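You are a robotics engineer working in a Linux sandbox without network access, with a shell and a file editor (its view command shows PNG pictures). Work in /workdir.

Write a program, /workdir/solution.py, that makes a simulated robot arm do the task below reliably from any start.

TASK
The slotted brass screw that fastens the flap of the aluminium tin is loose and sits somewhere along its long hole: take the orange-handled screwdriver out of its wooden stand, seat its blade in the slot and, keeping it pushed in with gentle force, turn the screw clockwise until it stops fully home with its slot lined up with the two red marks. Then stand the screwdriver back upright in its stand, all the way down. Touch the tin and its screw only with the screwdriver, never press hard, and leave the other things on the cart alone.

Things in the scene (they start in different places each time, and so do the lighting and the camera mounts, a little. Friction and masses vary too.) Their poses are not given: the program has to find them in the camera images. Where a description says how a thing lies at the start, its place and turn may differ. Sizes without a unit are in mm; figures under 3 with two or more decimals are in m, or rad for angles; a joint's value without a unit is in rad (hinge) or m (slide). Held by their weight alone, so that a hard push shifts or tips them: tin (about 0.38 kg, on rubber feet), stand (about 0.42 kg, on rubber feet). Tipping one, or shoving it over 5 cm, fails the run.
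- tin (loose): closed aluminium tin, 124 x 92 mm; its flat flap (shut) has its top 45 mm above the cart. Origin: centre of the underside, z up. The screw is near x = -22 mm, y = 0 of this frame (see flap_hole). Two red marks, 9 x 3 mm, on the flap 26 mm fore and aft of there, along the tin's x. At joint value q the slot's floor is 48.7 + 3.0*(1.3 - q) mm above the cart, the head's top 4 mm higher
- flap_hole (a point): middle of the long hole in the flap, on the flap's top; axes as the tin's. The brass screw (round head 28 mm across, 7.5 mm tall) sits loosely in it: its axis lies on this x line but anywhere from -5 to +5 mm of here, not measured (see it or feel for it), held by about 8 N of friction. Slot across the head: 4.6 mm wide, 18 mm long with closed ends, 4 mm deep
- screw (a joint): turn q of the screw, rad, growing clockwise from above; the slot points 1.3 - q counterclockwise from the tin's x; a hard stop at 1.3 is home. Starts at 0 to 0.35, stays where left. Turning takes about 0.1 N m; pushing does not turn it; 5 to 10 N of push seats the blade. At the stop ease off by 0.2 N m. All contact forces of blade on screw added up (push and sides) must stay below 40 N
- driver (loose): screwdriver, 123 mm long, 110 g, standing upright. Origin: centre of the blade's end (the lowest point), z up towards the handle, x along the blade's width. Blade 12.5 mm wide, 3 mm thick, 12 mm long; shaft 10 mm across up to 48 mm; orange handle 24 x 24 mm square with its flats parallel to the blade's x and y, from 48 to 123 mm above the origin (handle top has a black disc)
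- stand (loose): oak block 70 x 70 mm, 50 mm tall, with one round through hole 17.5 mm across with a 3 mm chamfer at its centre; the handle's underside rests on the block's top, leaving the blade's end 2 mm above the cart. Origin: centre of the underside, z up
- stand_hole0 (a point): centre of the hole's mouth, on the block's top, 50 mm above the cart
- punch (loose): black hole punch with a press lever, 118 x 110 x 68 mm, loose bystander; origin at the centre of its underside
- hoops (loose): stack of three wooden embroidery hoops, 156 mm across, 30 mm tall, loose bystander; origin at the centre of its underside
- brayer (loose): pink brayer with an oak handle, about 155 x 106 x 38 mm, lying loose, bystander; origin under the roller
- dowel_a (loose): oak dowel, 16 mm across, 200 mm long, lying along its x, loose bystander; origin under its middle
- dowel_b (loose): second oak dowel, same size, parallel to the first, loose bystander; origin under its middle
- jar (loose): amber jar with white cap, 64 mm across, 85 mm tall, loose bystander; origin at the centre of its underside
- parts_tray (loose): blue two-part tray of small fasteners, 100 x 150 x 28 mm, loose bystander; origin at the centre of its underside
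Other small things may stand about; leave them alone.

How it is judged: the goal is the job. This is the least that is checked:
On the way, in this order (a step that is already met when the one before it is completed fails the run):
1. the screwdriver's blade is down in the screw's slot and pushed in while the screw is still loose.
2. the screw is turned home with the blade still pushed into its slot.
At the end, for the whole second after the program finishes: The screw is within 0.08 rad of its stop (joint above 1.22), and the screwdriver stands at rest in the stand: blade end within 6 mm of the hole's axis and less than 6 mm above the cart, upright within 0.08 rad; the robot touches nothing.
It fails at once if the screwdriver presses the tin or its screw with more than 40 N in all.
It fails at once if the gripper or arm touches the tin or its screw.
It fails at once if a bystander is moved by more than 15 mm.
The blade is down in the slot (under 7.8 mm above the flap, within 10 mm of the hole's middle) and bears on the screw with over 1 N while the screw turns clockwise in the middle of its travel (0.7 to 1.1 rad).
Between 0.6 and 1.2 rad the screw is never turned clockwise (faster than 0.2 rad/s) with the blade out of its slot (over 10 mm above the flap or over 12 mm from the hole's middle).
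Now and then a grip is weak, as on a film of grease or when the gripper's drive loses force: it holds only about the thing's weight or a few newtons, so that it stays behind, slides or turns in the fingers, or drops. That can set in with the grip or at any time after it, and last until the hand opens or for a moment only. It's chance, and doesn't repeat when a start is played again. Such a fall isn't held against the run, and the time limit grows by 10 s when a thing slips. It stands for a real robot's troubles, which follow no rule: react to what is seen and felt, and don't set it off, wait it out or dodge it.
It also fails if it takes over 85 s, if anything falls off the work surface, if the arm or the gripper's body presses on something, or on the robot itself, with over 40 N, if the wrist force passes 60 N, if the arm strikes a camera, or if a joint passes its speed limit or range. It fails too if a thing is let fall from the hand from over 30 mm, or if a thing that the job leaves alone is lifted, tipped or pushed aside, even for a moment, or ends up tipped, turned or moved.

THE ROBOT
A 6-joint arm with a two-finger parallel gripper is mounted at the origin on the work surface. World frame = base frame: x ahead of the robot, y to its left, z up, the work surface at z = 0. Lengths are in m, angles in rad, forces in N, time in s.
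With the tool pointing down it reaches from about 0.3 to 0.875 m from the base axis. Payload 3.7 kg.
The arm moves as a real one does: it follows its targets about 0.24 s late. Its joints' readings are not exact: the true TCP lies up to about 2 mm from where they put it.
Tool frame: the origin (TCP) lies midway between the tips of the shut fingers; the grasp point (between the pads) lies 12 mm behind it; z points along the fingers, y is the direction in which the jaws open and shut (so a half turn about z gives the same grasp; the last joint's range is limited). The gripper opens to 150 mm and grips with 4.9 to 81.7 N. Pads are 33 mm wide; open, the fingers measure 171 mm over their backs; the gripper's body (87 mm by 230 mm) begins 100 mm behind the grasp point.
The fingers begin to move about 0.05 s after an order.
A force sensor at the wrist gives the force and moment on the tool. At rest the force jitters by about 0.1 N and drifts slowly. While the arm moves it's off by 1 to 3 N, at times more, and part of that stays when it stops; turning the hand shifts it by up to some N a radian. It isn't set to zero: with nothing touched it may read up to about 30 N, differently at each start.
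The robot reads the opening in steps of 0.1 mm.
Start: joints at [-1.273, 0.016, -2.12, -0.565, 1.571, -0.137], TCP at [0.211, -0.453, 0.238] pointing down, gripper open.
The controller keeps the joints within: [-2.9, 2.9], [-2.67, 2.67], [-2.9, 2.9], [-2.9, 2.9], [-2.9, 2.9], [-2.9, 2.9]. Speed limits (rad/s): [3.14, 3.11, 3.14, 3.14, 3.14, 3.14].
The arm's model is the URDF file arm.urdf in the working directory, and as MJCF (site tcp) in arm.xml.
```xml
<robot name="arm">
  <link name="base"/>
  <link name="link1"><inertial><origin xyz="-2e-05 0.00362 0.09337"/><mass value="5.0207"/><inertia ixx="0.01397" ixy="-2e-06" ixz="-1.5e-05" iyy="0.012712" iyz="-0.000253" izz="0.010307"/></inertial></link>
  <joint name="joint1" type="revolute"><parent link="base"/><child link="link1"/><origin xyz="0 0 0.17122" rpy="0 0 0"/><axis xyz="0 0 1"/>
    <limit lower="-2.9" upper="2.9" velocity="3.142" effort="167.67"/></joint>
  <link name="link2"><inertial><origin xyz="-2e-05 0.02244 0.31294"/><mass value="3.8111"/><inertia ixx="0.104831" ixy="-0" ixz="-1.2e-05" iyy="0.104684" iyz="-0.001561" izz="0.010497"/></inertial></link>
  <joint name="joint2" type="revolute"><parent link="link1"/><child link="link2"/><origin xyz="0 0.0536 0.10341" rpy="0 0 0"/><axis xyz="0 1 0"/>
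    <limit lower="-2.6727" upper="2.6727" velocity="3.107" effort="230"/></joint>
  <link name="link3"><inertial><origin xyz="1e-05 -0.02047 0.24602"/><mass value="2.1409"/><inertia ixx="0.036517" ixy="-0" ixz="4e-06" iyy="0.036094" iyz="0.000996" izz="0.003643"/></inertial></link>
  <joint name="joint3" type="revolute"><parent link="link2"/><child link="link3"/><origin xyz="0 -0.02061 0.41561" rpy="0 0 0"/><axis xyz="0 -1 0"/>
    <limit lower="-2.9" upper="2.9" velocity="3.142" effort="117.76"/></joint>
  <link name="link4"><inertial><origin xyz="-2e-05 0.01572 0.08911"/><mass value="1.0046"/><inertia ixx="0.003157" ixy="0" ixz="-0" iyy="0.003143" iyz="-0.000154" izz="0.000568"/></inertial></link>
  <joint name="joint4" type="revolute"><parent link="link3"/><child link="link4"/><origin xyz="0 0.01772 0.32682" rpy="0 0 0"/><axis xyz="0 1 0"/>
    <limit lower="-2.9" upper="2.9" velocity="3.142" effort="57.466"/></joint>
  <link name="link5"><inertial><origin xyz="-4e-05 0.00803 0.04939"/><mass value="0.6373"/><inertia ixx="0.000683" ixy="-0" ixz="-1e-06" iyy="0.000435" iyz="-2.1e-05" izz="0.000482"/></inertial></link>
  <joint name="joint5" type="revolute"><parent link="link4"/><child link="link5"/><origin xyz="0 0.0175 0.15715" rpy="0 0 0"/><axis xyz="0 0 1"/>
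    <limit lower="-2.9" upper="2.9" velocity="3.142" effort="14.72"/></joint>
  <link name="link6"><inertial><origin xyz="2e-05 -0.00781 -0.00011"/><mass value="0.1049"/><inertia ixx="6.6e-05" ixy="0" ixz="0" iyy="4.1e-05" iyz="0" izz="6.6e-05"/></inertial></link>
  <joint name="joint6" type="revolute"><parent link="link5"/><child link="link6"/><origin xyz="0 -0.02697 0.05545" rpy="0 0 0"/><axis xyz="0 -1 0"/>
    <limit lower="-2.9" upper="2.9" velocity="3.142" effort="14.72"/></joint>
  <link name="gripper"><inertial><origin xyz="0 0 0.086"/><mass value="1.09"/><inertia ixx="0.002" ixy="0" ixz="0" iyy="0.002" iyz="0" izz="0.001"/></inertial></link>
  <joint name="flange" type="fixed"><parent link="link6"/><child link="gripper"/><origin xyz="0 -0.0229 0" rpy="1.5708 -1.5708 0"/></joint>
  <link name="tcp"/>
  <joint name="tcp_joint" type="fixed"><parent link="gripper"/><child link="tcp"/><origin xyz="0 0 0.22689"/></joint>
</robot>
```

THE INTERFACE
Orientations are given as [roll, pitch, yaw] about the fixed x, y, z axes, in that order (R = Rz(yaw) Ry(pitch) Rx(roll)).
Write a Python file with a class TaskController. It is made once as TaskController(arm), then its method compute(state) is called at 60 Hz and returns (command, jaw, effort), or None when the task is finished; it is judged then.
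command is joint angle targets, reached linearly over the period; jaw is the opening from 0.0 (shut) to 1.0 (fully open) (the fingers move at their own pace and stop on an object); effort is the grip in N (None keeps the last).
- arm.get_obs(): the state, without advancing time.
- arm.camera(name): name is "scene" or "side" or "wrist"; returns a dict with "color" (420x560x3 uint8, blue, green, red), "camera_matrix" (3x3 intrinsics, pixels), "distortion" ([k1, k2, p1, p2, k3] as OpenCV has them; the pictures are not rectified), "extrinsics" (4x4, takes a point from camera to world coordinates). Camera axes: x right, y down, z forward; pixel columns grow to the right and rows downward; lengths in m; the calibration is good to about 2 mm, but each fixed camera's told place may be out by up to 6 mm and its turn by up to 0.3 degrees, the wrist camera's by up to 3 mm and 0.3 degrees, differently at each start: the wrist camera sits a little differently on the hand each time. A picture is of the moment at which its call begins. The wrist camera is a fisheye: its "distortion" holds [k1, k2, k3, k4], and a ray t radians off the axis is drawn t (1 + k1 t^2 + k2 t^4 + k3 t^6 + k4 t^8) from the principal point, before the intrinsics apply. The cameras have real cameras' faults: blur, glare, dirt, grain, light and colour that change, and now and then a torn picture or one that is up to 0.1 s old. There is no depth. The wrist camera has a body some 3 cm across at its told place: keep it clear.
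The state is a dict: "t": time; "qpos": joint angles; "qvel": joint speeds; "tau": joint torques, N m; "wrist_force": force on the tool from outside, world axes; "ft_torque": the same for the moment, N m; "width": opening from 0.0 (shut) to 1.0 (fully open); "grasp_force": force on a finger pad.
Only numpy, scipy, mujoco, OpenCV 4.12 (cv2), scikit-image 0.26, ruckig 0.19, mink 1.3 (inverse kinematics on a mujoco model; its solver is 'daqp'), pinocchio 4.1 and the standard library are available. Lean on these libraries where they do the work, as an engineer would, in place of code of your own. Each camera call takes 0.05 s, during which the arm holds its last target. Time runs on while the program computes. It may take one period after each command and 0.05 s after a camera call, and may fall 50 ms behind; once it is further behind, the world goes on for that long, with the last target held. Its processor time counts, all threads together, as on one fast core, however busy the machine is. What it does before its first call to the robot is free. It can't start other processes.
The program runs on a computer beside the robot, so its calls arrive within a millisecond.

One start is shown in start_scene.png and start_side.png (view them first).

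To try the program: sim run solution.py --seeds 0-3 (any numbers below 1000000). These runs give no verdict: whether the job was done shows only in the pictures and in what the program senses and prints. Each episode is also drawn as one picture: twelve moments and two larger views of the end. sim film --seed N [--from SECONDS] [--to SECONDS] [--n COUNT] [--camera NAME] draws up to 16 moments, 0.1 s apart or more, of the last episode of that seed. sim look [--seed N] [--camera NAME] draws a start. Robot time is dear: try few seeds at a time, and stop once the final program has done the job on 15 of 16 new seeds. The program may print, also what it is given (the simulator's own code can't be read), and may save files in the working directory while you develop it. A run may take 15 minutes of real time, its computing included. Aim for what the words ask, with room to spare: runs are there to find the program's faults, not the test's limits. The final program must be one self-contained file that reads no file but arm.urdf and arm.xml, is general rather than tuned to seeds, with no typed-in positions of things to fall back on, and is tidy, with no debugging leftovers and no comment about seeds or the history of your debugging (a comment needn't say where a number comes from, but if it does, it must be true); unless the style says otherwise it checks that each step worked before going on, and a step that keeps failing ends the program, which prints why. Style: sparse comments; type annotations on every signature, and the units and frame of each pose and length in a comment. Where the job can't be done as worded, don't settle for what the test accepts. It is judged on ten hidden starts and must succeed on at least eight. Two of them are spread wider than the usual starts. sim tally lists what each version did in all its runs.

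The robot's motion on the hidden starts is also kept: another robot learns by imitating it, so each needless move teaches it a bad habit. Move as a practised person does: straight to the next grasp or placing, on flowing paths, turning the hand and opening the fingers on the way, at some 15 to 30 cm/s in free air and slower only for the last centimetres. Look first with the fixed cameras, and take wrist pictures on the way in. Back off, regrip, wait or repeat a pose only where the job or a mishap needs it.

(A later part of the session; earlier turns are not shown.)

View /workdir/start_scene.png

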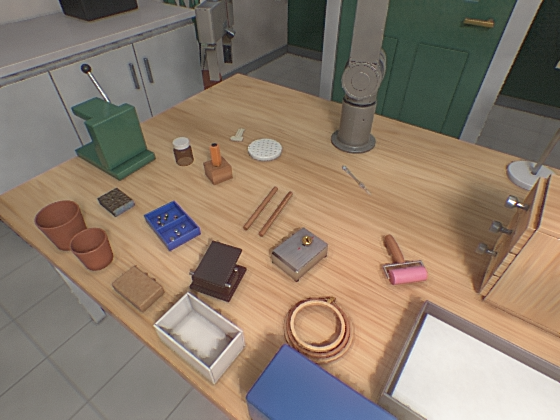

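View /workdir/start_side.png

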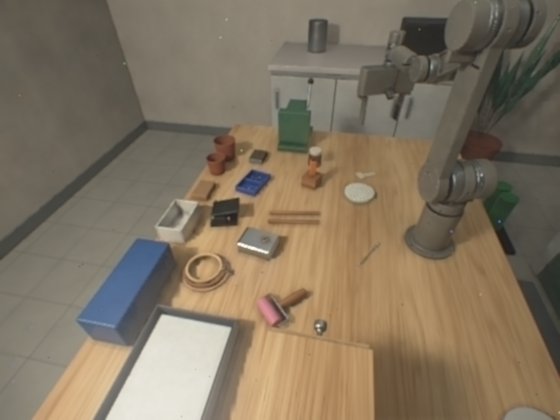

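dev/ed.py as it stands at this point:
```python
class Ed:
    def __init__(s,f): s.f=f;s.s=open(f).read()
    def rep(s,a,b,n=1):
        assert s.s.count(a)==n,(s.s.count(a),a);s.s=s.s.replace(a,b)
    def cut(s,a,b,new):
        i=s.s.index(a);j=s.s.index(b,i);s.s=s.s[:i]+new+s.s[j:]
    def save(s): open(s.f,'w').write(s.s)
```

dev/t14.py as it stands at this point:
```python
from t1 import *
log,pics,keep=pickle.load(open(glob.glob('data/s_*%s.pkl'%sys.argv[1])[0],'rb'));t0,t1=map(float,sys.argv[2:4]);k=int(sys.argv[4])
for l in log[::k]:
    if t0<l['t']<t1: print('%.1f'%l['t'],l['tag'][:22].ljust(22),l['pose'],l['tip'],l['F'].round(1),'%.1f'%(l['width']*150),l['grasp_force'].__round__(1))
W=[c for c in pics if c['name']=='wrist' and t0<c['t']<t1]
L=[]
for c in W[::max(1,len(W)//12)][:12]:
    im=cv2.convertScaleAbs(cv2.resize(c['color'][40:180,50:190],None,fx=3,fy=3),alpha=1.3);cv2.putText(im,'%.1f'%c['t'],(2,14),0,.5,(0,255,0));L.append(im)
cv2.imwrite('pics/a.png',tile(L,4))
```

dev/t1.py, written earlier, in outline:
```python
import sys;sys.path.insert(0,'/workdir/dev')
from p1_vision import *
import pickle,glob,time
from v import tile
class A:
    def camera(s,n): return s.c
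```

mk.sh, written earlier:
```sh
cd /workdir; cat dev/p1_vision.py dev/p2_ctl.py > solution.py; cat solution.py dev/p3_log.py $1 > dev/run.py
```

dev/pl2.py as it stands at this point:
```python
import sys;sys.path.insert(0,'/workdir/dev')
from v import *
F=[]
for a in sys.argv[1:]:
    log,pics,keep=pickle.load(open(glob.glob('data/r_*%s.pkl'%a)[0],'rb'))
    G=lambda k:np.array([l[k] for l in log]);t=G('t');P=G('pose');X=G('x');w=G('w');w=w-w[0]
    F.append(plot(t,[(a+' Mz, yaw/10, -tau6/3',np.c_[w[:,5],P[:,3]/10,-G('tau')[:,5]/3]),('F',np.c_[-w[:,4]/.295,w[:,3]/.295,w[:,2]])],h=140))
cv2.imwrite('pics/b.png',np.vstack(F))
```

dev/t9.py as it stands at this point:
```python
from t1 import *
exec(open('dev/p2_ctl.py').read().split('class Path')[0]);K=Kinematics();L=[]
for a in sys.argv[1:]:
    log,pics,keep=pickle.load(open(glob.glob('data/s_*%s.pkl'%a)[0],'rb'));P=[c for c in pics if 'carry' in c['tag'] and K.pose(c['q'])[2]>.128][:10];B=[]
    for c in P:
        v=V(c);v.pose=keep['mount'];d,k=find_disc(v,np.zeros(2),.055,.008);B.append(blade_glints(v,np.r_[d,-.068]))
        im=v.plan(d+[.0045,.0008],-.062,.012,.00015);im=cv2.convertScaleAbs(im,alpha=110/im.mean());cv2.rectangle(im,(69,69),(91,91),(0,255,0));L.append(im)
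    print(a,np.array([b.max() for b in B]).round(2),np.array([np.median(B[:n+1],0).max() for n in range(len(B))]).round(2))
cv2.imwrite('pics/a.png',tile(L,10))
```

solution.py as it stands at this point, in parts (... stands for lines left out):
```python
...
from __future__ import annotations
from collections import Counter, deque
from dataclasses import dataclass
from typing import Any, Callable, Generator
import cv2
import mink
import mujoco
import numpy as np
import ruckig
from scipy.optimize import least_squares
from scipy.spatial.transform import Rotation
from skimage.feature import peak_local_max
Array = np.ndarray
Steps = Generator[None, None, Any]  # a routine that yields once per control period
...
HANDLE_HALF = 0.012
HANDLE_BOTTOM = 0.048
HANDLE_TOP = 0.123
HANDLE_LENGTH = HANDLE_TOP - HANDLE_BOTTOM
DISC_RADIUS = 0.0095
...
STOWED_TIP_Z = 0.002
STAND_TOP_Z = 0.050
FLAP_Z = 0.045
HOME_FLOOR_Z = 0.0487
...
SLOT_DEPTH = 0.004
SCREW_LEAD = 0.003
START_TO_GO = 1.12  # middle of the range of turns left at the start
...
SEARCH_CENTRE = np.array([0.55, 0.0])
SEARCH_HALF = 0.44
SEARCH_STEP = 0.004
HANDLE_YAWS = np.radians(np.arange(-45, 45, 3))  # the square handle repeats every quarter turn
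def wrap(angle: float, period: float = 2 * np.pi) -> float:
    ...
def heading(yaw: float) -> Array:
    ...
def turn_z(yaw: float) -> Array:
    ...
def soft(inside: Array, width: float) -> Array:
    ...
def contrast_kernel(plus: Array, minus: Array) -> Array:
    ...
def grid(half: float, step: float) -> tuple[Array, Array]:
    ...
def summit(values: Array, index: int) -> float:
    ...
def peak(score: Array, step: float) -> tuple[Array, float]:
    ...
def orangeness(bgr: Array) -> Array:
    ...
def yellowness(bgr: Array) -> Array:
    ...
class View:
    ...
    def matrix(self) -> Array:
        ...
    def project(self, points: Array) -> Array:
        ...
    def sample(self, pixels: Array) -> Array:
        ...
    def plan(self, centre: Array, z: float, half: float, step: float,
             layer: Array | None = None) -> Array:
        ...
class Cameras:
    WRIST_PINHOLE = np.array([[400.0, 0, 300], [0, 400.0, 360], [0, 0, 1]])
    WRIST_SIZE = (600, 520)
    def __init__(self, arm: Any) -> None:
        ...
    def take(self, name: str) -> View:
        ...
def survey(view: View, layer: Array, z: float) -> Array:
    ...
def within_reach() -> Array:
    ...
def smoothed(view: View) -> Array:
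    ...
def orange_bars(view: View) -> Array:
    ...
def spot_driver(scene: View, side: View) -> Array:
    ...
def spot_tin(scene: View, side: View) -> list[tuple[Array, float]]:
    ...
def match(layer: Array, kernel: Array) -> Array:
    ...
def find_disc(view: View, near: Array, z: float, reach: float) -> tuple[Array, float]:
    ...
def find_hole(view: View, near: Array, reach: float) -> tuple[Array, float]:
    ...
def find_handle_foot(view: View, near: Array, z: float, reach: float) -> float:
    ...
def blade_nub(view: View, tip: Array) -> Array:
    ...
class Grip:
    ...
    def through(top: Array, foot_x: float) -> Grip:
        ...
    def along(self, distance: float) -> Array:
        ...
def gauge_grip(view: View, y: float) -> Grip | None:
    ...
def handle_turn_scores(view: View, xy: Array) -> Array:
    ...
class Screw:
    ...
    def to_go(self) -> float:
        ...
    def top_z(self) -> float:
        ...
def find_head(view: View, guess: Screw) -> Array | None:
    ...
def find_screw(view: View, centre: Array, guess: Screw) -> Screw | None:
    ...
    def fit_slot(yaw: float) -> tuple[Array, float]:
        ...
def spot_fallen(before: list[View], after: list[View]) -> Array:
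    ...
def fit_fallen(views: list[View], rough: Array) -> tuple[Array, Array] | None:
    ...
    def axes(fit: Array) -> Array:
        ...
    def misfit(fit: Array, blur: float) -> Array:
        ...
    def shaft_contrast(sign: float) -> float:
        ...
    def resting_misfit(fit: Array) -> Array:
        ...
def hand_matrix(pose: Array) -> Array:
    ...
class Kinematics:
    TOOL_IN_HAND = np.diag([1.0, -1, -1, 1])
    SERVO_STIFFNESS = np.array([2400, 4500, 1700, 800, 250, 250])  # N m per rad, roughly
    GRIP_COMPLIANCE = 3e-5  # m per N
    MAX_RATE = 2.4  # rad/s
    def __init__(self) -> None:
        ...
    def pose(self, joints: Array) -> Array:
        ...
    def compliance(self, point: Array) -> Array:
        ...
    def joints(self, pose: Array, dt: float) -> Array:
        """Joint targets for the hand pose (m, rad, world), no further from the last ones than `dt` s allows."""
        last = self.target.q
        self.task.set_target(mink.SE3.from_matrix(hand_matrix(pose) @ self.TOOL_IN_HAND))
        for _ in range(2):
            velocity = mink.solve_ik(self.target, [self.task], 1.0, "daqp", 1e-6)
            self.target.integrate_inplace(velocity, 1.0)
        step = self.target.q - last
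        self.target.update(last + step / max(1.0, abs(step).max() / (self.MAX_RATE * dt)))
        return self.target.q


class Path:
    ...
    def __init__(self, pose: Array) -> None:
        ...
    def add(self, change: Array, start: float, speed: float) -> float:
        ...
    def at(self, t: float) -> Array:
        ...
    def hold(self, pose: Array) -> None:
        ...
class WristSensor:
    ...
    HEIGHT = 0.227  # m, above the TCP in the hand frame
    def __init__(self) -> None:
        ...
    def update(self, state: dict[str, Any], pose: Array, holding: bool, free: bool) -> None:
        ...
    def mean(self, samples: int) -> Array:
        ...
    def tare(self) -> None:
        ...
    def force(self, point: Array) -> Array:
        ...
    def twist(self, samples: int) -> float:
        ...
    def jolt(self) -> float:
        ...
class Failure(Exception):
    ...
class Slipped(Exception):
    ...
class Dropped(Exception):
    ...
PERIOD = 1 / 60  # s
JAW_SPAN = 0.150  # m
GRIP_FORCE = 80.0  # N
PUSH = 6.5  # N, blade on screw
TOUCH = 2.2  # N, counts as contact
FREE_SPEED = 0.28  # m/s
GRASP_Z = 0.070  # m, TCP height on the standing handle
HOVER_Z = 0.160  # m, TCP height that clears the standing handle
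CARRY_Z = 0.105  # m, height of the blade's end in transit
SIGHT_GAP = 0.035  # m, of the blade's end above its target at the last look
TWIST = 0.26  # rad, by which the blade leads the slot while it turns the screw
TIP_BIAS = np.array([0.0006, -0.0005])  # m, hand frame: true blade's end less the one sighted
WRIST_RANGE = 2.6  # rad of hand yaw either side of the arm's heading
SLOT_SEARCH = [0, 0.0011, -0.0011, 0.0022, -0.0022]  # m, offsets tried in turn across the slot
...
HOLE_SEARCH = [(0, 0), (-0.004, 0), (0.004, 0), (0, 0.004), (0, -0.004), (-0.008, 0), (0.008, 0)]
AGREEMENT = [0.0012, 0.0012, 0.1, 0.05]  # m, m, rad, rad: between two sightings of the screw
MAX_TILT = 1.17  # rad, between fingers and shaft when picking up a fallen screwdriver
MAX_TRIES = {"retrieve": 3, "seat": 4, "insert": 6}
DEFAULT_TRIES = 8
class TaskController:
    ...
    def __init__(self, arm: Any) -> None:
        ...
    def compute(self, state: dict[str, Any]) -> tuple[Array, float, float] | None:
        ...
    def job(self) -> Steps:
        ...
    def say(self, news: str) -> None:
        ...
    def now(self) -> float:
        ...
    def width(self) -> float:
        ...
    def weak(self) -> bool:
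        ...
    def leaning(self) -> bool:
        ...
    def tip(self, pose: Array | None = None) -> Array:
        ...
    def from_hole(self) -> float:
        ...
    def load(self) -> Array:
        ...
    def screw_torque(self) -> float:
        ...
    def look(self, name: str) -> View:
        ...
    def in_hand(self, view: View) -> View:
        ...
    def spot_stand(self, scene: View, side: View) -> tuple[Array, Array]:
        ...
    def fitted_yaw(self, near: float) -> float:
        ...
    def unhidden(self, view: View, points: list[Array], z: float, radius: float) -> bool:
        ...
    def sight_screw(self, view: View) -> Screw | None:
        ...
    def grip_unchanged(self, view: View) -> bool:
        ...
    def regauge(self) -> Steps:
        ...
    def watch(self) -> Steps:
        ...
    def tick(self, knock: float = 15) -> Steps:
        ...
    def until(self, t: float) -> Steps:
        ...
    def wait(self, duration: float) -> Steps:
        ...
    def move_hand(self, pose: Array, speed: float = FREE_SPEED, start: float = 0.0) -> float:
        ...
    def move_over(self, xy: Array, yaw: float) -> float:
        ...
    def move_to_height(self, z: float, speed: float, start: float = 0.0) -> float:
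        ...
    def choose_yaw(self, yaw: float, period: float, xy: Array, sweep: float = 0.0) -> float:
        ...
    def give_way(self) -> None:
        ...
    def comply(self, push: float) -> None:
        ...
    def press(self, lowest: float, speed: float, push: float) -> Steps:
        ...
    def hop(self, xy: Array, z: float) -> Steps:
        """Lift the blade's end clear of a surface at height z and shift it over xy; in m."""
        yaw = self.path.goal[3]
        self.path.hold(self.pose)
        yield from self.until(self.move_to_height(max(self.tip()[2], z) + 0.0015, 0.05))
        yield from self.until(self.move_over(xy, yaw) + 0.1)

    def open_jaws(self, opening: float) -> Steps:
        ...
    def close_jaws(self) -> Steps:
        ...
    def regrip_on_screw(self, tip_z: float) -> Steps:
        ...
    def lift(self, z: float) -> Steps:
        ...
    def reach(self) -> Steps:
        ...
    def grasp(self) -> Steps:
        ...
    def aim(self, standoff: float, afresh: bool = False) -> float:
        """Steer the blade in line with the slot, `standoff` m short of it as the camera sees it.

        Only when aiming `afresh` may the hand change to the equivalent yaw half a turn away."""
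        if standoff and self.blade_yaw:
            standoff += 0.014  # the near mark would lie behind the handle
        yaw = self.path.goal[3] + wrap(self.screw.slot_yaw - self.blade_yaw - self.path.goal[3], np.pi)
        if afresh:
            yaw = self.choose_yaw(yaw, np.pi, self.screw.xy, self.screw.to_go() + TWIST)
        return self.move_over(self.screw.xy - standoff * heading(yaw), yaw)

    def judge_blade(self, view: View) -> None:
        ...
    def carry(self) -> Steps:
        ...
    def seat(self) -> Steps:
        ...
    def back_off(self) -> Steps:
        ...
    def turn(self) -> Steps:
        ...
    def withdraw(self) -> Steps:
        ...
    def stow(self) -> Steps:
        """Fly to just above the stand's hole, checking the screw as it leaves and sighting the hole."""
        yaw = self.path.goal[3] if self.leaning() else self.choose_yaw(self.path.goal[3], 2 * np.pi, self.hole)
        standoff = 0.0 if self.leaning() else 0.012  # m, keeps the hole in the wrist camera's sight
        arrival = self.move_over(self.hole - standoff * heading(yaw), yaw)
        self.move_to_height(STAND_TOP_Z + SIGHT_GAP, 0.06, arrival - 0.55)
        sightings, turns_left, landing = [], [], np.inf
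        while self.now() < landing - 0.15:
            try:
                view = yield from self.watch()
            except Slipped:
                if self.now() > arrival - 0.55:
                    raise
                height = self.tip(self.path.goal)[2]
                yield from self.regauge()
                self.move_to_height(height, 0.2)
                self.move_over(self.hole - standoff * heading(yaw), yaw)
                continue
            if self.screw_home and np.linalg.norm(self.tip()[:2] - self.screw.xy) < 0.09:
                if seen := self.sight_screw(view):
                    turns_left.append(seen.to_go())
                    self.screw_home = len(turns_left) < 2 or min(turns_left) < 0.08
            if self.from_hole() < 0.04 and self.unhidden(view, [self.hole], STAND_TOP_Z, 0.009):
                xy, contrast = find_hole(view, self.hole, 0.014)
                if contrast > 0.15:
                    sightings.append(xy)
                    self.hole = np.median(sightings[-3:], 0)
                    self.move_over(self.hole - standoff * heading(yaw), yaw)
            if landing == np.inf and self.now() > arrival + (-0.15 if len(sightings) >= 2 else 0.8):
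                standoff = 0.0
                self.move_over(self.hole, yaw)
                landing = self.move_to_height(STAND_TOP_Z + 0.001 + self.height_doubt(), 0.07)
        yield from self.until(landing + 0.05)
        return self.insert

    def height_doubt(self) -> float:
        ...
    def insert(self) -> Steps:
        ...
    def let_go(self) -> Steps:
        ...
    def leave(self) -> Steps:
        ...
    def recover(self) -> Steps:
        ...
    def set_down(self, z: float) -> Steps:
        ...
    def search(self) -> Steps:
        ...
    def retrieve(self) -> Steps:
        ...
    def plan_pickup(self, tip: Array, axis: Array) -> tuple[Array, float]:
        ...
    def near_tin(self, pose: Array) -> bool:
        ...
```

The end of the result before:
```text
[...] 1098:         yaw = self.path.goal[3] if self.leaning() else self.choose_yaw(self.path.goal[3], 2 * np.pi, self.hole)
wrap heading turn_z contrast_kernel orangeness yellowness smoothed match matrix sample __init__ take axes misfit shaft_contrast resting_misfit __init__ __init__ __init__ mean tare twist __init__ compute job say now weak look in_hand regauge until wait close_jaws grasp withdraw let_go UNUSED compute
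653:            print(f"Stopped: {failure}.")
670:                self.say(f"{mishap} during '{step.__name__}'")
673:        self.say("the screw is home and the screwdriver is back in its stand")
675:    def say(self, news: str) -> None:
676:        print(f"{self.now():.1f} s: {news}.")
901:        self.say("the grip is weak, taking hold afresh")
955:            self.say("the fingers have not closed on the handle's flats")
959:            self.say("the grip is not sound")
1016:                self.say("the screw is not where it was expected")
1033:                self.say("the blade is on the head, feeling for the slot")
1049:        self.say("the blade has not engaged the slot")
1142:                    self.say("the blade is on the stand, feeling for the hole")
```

```bash
cd /workdir; python3 - <<'E'
import sys;sys.path.insert(0,'/workdir/dev')
from ed import Ed
e=Ed('dev/p2_ctl.py')
e.rep('''no further from the last ones than `dt` s allows."""''','''as far as `dt` s allows."""''')
e.rep('''        yaw = self.path.goal[3] if self.leaning() else self.choose_yaw(self.path.goal[3], 2 * np.pi, self.hole)
''','''        yaw = self.path.goal[3]
        if not self.leaning():
            yaw = self.choose_yaw(yaw, 2 * np.pi, self.hole)
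''')
e.save()
E
rm data/s_*.pkl; sh dev/mk.sh dev/drop.py; sim run dev/run.py --seeds 30-33 | grep -v drawn
```

```text
seed 30: ran (13.31 s, 0.34 s of it while the program computed)
  peaks (forces smoothed over 0.04 s; joint_speed as a share of its limit): {'wrist_N': 7.32, 'joint_speed': 0.5}
  printed:
    INJECT drop 5.9083
    6.2 s: the screwdriver has shifted in the fingers during 'carry'.
    6.4 s: the screwdriver has left the fingers during 'recover'.
    Stopped: the screwdriver has fallen too near the tin to be picked up without touching it.
     seen 0.0:(0.0 0.0 0)
    LOG 2358206000 reach@0.2 grasp@4.0 carry@5.1 recover@6.2 search@6.4 retrieve@8.0 @11.8
seed 31: ran (55.17 s, 0.43 s of it while the program computed)
  peaks (forces smoothed over 0.04 s; joint_speed as a share of its limit): {'wrist_N': 11.91, 'joint_speed': 0.65}
  printed:
    INJECT drop 5.975
    6.2 s: the screwdriver has shifted in the fingers during 'carry'.
    6.5 s: the screwdriver has left the fingers during 'recover'.
    22.4 s: the blade is on the stand, feeling for the hole.
    23.8 s: the blade is on the stand, feeling for the hole.
    25.4 s: the blade is on the stand, feeling for the hole.
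    26.9 s: the blade is on the stand, feeling for the hole.
     seated: depth 4.0 togo 1.16 graspyaw -1.47 blade 1.6 glint 0.04 n6 tip [  0.17  -3.22 -68.75] [ 0.41 -0.24]
     turned: home True left -0.000 past 0.283 push [ 4.75  5.34  6.79 12.74] side 3.6 T med 0.088 max 0.137
    53.8 s: the screw is home and the screwdriver is back in its stand.
     seen 40.2:(0.2 -0.8 116) 40.3:(0.1 -0.3 116) 40.5:(0.0 0.0 117) 40.6:(-0.1 -0.2 116) 40.7:(-0.2 -0.3 115) 40.9:(-0.0 -0.1 116) 47.5:(-4.3 3.3 2) 47.7:(-4.7 3.6 5) 47.8:(-4.4 3.9 -0) 47.9:(-4.3 4.0 7)
    LOG 2358242108 reach@0.2 grasp@4.1 carry@5.2 recover@6.2 search@6.5 retrieve@8.0 stow@20.2 insert@21.2 let_go@31.7 leave@31.9 reach@34.4 grasp@36.0 carry@37.1 seat@41.3 turn@42.7 withdraw@46.5 stow@47.0 insert@50.0 let_go@52.5 leave@52.7 @53.7
seed 32: ran (50.53 s, 0.38 s of it while the program computed)
  peaks (forces smoothed over 0.04 s; joint_speed as a share of its limit): {'wrist_N': 11.06, 'joint_speed': 0.62}
  printed:
    INJECT drop 7.125
    7.5 s: the screwdriver has shifted in the fingers during 'carry'.
    7.6 s: the screwdriver has left the fingers during 'recover'.
    22.7 s: the blade is on the stand, feeling for the hole.
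     seated: depth 4.3 togo 1.15 graspyaw -1.05 blade 0.0 glint 0.28 n3 tip [  0.26  -0.22 -68.62] [ 0.63 -0.12]
     turned: home True left 0.000 past 0.280 push [ 1.03  2.15  5.97 12.15] side 4.0 T med 0.094 max 0.135
    49.1 s: the screw is home and the screwdriver is back in its stand.
     seen 35.0:(-0.1 -0.7 117) 35.1:(0.1 -0.5 115) 35.3:(0.0 0.0 117) 35.4:(0.2 0.1 115) 35.5:(0.3 -0.0 116) 35.7:(-0.1 -0.4 115) 42.8:(-0.3 -0.5 -2) 42.9:(-0.2 -0.7 0)
    LOG 2358312725 reach@0.2 grasp@4.9 carry@6.0 recover@7.5 search@7.6 retrieve@9.3 stow@20.6 insert@21.6 let_go@27.2 leave@27.4 reach@29.9 grasp@31.5 carry@32.5 seat@36.0 turn@37.6 withdraw@41.3 stow@42.0 insert@45.4 let_go@47.9 leave@48.1 @49.1
seed 33: ran (62.78 s, 0.38 s of it while the program computed)
  peaks (forces smoothed over 0.04 s; joint_speed as a share of its limit): {'wrist_N': 8.79, 'joint_speed': 0.64}
  printed:
    INJECT drop 6.2083
    6.5 s: the screwdriver has shifted in the fingers during 'carry'.
    6.7 s: the screwdriver has left the fingers during 'recover'.
    36.8 s: the screw is not where it was expected.
    40.8 s: the screw is not where it was expected.
    44.8 s: the screw is not where it was expected.
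    48.8 s: the screw is not where it was expected.
    52.8 s: the screw is not where it was expected.
    56.8 s: the screw is not where it was expected.
    60.8 s: the screw is not where it was expected.
    Stopped: the step 'carry' keeps failing.
     seen 0.0:(0.0 0.0 0)
    LOG 2358191867 reach@0.2 grasp@4.1 carry@5.2 recover@6.5 search@6.7 retrieve@8.3 stow@19.8 insert@20.8 let_go@25.7 leave@25.9 reach@28.4 grasp@30.0 carry@31.1 @61.4
4 run
```

```bash
cd /workdir; python3 dev/t14.py 1867 32.5 41 40; cat > dev/t16.py <<'E'
from t1 import *
log,pics,keep=pickle.load(open(glob.glob('data/s_*1867.pkl')[0],'rb'))
(xy,yaw),=spot_tin(V(pics[0]),V(pics[1]));g=Screw(xy,yaw+1.12,yaw);print(g)
for c in pics:
    if c['name']=='wrist' and (c['tag'].startswith('retr') or 33.5<c['t']<37):
        v=V(c);h=find_head(v,g);print('%.1f'%c['t'],h,h is not None and find_screw(v,h,g))
E
python3 dev/t16.py
```

View /workdir/pics/a.png

```text
32.9 carry/watch/wait/until [ 0.5023 -0.1658  0.1745  0.2265 -0.001 ] [ 0.5028 -0.1668  0.1059] [-4.4 -1.1  1.1] 23.7 80.0
33.9 carry/watch/wait/until [ 0.4921 -0.241   0.1594 -0.3556  0.0025] [ 0.4917 -0.242   0.0907] [-4.3  1.6  0.6] 23.7 80.0
35.0 carry/watch/wait/until [ 0.4908 -0.237   0.1602 -0.4946  0.    ] [ 0.4904 -0.238   0.0915] [-4.1  2.1  0.6] 23.7 80.0
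36.1 carry/watch/wait/until [ 0.4744 -0.2281  0.1602 -0.4947  0.    ] [ 0.474  -0.2291  0.0915] [-4.1  2.1  0.6] 23.7 80.0
37.0 carry/until/tick       [ 0.4742 -0.2279  0.1602 -0.4947 -0.0001] [ 0.4737 -0.229   0.0916] [-4.1  2.1  0.5] 23.7 80.0
37.8 carry/watch/wait/until [ 0.4752 -0.2285  0.1721 -0.532  -0.0016] [ 0.4748 -0.2295  0.1035] [-4.1  2.3  0.8] 23.7 80.0
38.9 carry/watch/wait/until [ 0.4787 -0.227   0.1598 -0.6471 -0.0001] [ 0.4781 -0.2279  0.0911] [-3.7  2.7  0.5] 23.7 80.0
40.0 carry/watch/wait/until [ 0.4639 -0.2158  0.1597 -0.6472  0.    ] [ 0.4633 -0.2167  0.091 ] [-3.7  2.8  0.4] 23.7 80.0
41.0 carry/until/tick       [ 0.4635 -0.2155  0.1597 -0.6471 -0.    ] [ 0.4629 -0.2164  0.0911] [-3.7  2.7  0.4] 23.7 80.0
Screw(xy=array([ 0.51 , -0.252]), slot_yaw=np.float64(0.9236504591506414), tin_yaw=np.float64(-0.19634954084935874))
10.1 [ 0.5256 -0.2574] Screw(xy=array([ 0.5256, -0.257 ]), slot_yaw=1.0761145874170768, tin_yaw=np.float64(-0.2012780363421589))
11.6 None False
33.6 None False
33.7 None False
33.9 None False
34.0 None False
34.1 None False
34.3 None False
34.4 None False
34.5 None False
34.7 None False
34.8 None False
34.9 None False
35.1 None False
35.2 None False
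35.3 None False
35.5 None False
35.6 None False
35.7 None False
35.9 None False
36.0 None False
36.1 None False
36.3 None False
36.4 None False
36.5 None False
36.7 None False
36.8 None False
```

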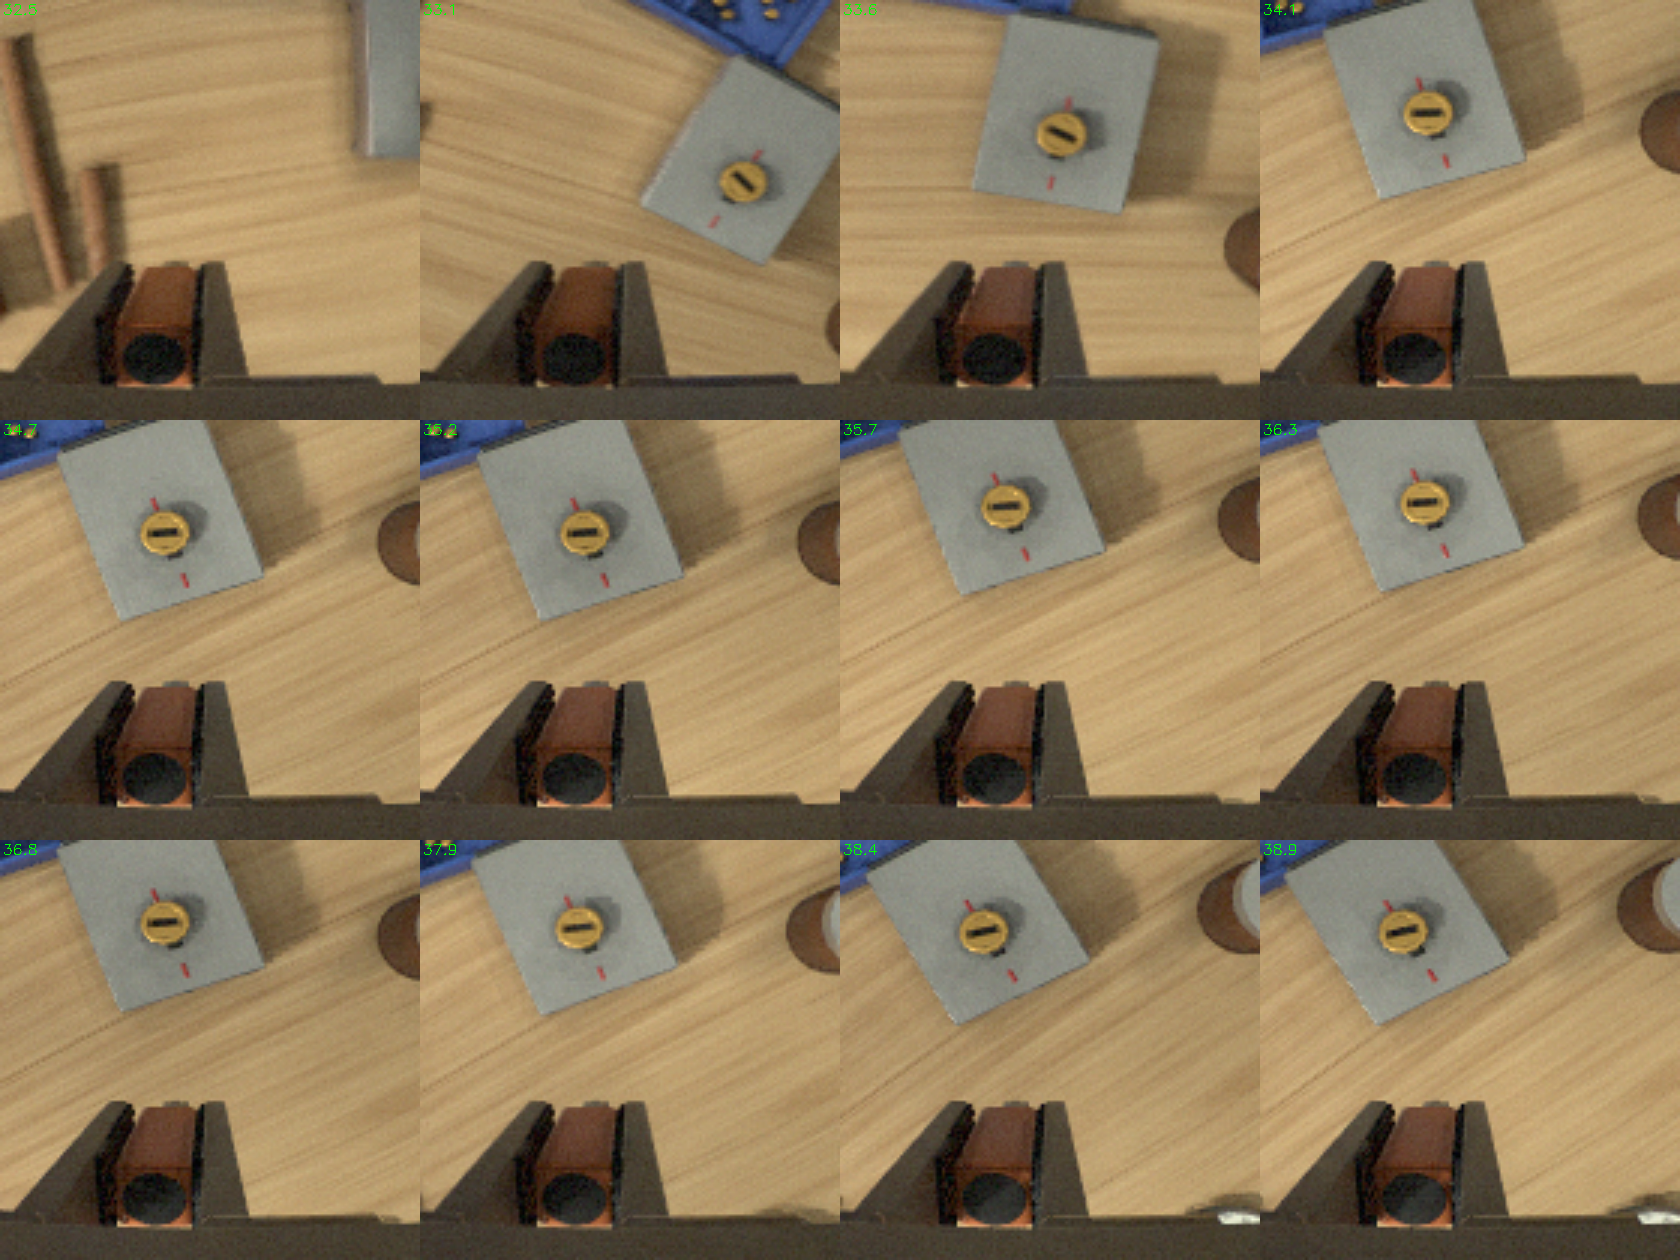

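```bash
cd /workdir; python3 dev/t14.py 1867 8.3 21 20 | cut -c1-130; sim film --seed 33 --from 9 --to 31 --n 12 --camera scene
```

```text
8.3 search/until/tick      [ 0.4917 -0.1846  0.2183  0.5824  0.    ] [ 0.4917 -0.1846  0.2183] [ 0.1 -0.1  6. ] 60.0 0.0
8.9 retrieve/until/tick    [ 0.493  -0.1867  0.2181  0.6156 -0.0007] [ 0.493  -0.1867  0.2181] [ 0.1 -0.   6.1] 96.6 0.0
9.2 retrieve/until/tick    [ 0.5034 -0.2037  0.1946  0.8671 -0.0002] [ 0.5034 -0.2037  0.1946] [0.2 0.  6.6] 148.3 0.0
9.5 retrieve/until/tick    [ 0.5162 -0.2257  0.1629  1.1897 -0.0003] [ 0.5162 -0.2257  0.1629] [ 0.2 -0.1  5.3] 150.0 0.0
9.9 retrieve/until/tick    [ 0.5206 -0.2328  0.1533  1.2963 -0.0001] [ 0.5206 -0.2328  0.1533] [0.2 0.  6.2] 150.0 0.0
10.2 retrieve/until/tick    [ 0.5212 -0.2336  0.1522  1.3084  0.    ] [ 0.5212 -0.2336  0.1522] [0.2 0.  6.1] 150.0 0.0
10.6 retrieve/until/tick    [ 0.5123 -0.2313  0.1513  1.3092 -0.0003] [ 0.5123 -0.2313  0.1513] [ 0.4 -0.   6.3] 150.0 0.0
10.9 retrieve/until/tick    [ 0.4653 -0.2189  0.152   1.309  -0.0003] [ 0.4653 -0.2189  0.152 ] [0.2 0.  6.8] 150.0 0.0
11.2 retrieve/until/tick    [ 0.4304 -0.2095  0.1523  1.3086  0.    ] [ 0.4304 -0.2095  0.1523] [0.1 0.1 6.2] 150.0 0.0
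11.6 retrieve/until/tick    [ 0.4253 -0.208   0.1519  1.3091 -0.0001] [ 0.4253 -0.208   0.1519] [0.1 0.1 6. ] 150.0 0.0
12.1 retrieve/until/tick    [ 0.4274 -0.2064  0.1489  1.3166 -0.0195] [ 0.4274 -0.2064  0.1489] [ 0.  -0.1  6.2] 110.4 0.0
12.4 retrieve/until/tick    [ 0.4444 -0.202   0.1282  1.3526 -0.1257] [ 0.4444 -0.202   0.1282] [-0.2 -1.3  6.7] 51.5 0.0
12.7 retrieve/until/tick    [ 0.4647 -0.1958  0.1032  1.3976 -0.2571] [ 0.4647 -0.1958  0.1032] [-0.3 -2.6  5.6] 33.0 0.0
13.1 retrieve/until/tick    [ 0.4821 -0.1904  0.0813  1.4355 -0.3707] [ 0.4821 -0.1904  0.0813] [-0.2 -4.   5.5] 33.0 0.0
13.4 retrieve/until/tick    [ 0.4871 -0.1854  0.0671  1.4453 -0.3972] [ 0.4871 -0.1854  0.0671] [-0.3 -4.4  5.7] 33.0 0.0
13.7 retrieve/until/tick    [ 0.4883 -0.1746  0.043   1.446  -0.4008] [ 0.4883 -0.1746  0.043 ] [-0.3 -4.2  5.3] 33.0 0.0
14.1 retrieve/tick          [ 0.489  -0.1677  0.027   1.4459 -0.4013] [ 0.489  -0.1677  0.027 ] [ 0.  -0.1  0.2] 33.0 0.0
14.4 retrieve/tick          [ 0.4896 -0.1664  0.0235  1.4462 -0.4004] [ 0.4896 -0.1664  0.0235] [-0.  -0.3  0.8] 33.0 0.0
14.7 retrieve/tick          [ 0.4897 -0.1638  0.0174  1.446  -0.4008] [ 0.4897 -0.1638  0.0174] [-0.1 -0.2  0.4] 33.0 0.0
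15.1 retrieve/close_jaws    [ 0.4898 -0.1617  0.0126  1.446  -0.401 ] [ 0.4898 -0.1617  0.0126] [-0.  -0.3  0.7] 33.0 0.0
15.4 retrieve/until/tick    [ 0.4898 -0.1616  0.0124  1.446  -0.401 ] [ 0.5009 -0.0771  0.0119] [-0.  -0.8  0.3] 23.5 80.0
15.7 retrieve/until/tick    [ 0.4887 -0.1607  0.0176  1.4447 -0.4027] [ 0.4998 -0.0763  0.0173] [ 0.   0.2 -1.2] 23.5 80.0
16.1 retrieve/until/tick    [ 0.49   -0.1617  0.0555  1.4459 -0.401 ] [ 0.501  -0.0772  0.0551] [ 0.1  0.5 -1.3] 23.5 80.0
16.4 retrieve/until/tick    [ 0.4903 -0.1619  0.1044  1.4463 -0.4006] [ 0.5013 -0.0774  0.104 ] [ 0.   0.  -0.8] 23.5 80.0
16.7 retrieve/until/tick    [ 0.4903 -0.1619  0.1543  1.4457 -0.4003] [ 0.5013 -0.0774  0.1538] [-0.1 -1.   0.4] 23.5 80.0
17.1 retrieve/until/tick    [ 0.4909 -0.1546  0.1935  1.3447 -0.384 ] [ 0.5104 -0.0717  0.1916] [-0.1 -0.8  0.1] 23.5 80.0
17.4 retrieve/until/tick    [ 0.49   -0.1219  0.199   0.9744 -0.3262] [ 0.538  -0.0519  0.1922] [-0.2 -0.5  0.5] 23.5 80.0
17.7 retrieve/until/tick    [ 0.4885 -0.0791  0.1988  0.4946 -0.2542] [ 0.5628 -0.0395  0.1859] [ 1.   0.5 -1.4] 23.5 80.0
18.1 retrieve/until/tick    [ 0.4873 -0.0358  0.1991  0.0006 -0.1865] [ 0.5704 -0.0362  0.1805] [ 1.2 -0.1 -1. ] 23.5 80.0
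18.4 retrieve/until/tick    [ 0.4873  0.0071  0.1998 -0.4943 -0.1205] [ 0.5591 -0.032   0.1758] [ 1.1 -0.7 -0.5] 23.5 80.0
18.7 retrieve/until/tick    [ 0.4872  0.0492  0.2014 -0.9815 -0.0566] [ 0.5313 -0.0176  0.1723] [ 0.7 -1.1 -0.1] 23.5 80.0
19.1 retrieve/until/tick    [ 0.486   0.0787  0.2013 -1.3095  0.0085] [0.5057 0.0033 0.167 ] [ 0.4 -1.7 -1. ] 23.5 80.0
19.4 retrieve/until/tick    [ 0.4838  0.0867  0.1991 -1.3824  0.2463] [0.4961 0.0202 0.1474] [ 0.5 -2.7  0.1] 23.5 80.0
19.7 retrieve/until/tick    [ 0.4818  0.0876  0.1969 -1.3866  0.694 ] [0.4885 0.0496 0.121 ] [ 1.2 -6.3  2.4] 23.5 80.0
20.2 stow/watch/wait/until/ [ 0.4858  0.0853  0.1982 -1.3923  1.1086] [0.4862 0.0805 0.1132] [  2.1 -12.5   3.1] 23.5 80.0
20.7 stow/watch/wait/until/ [ 0.4797  0.0874  0.1607 -1.3994  1.1693] [0.4792 0.0877 0.0756] [  2.1 -13.6   2.8] 23.5 80.0
picture: /workdir/pics/part_5_33.png
```

View /workdir/pics/part_5_33.png

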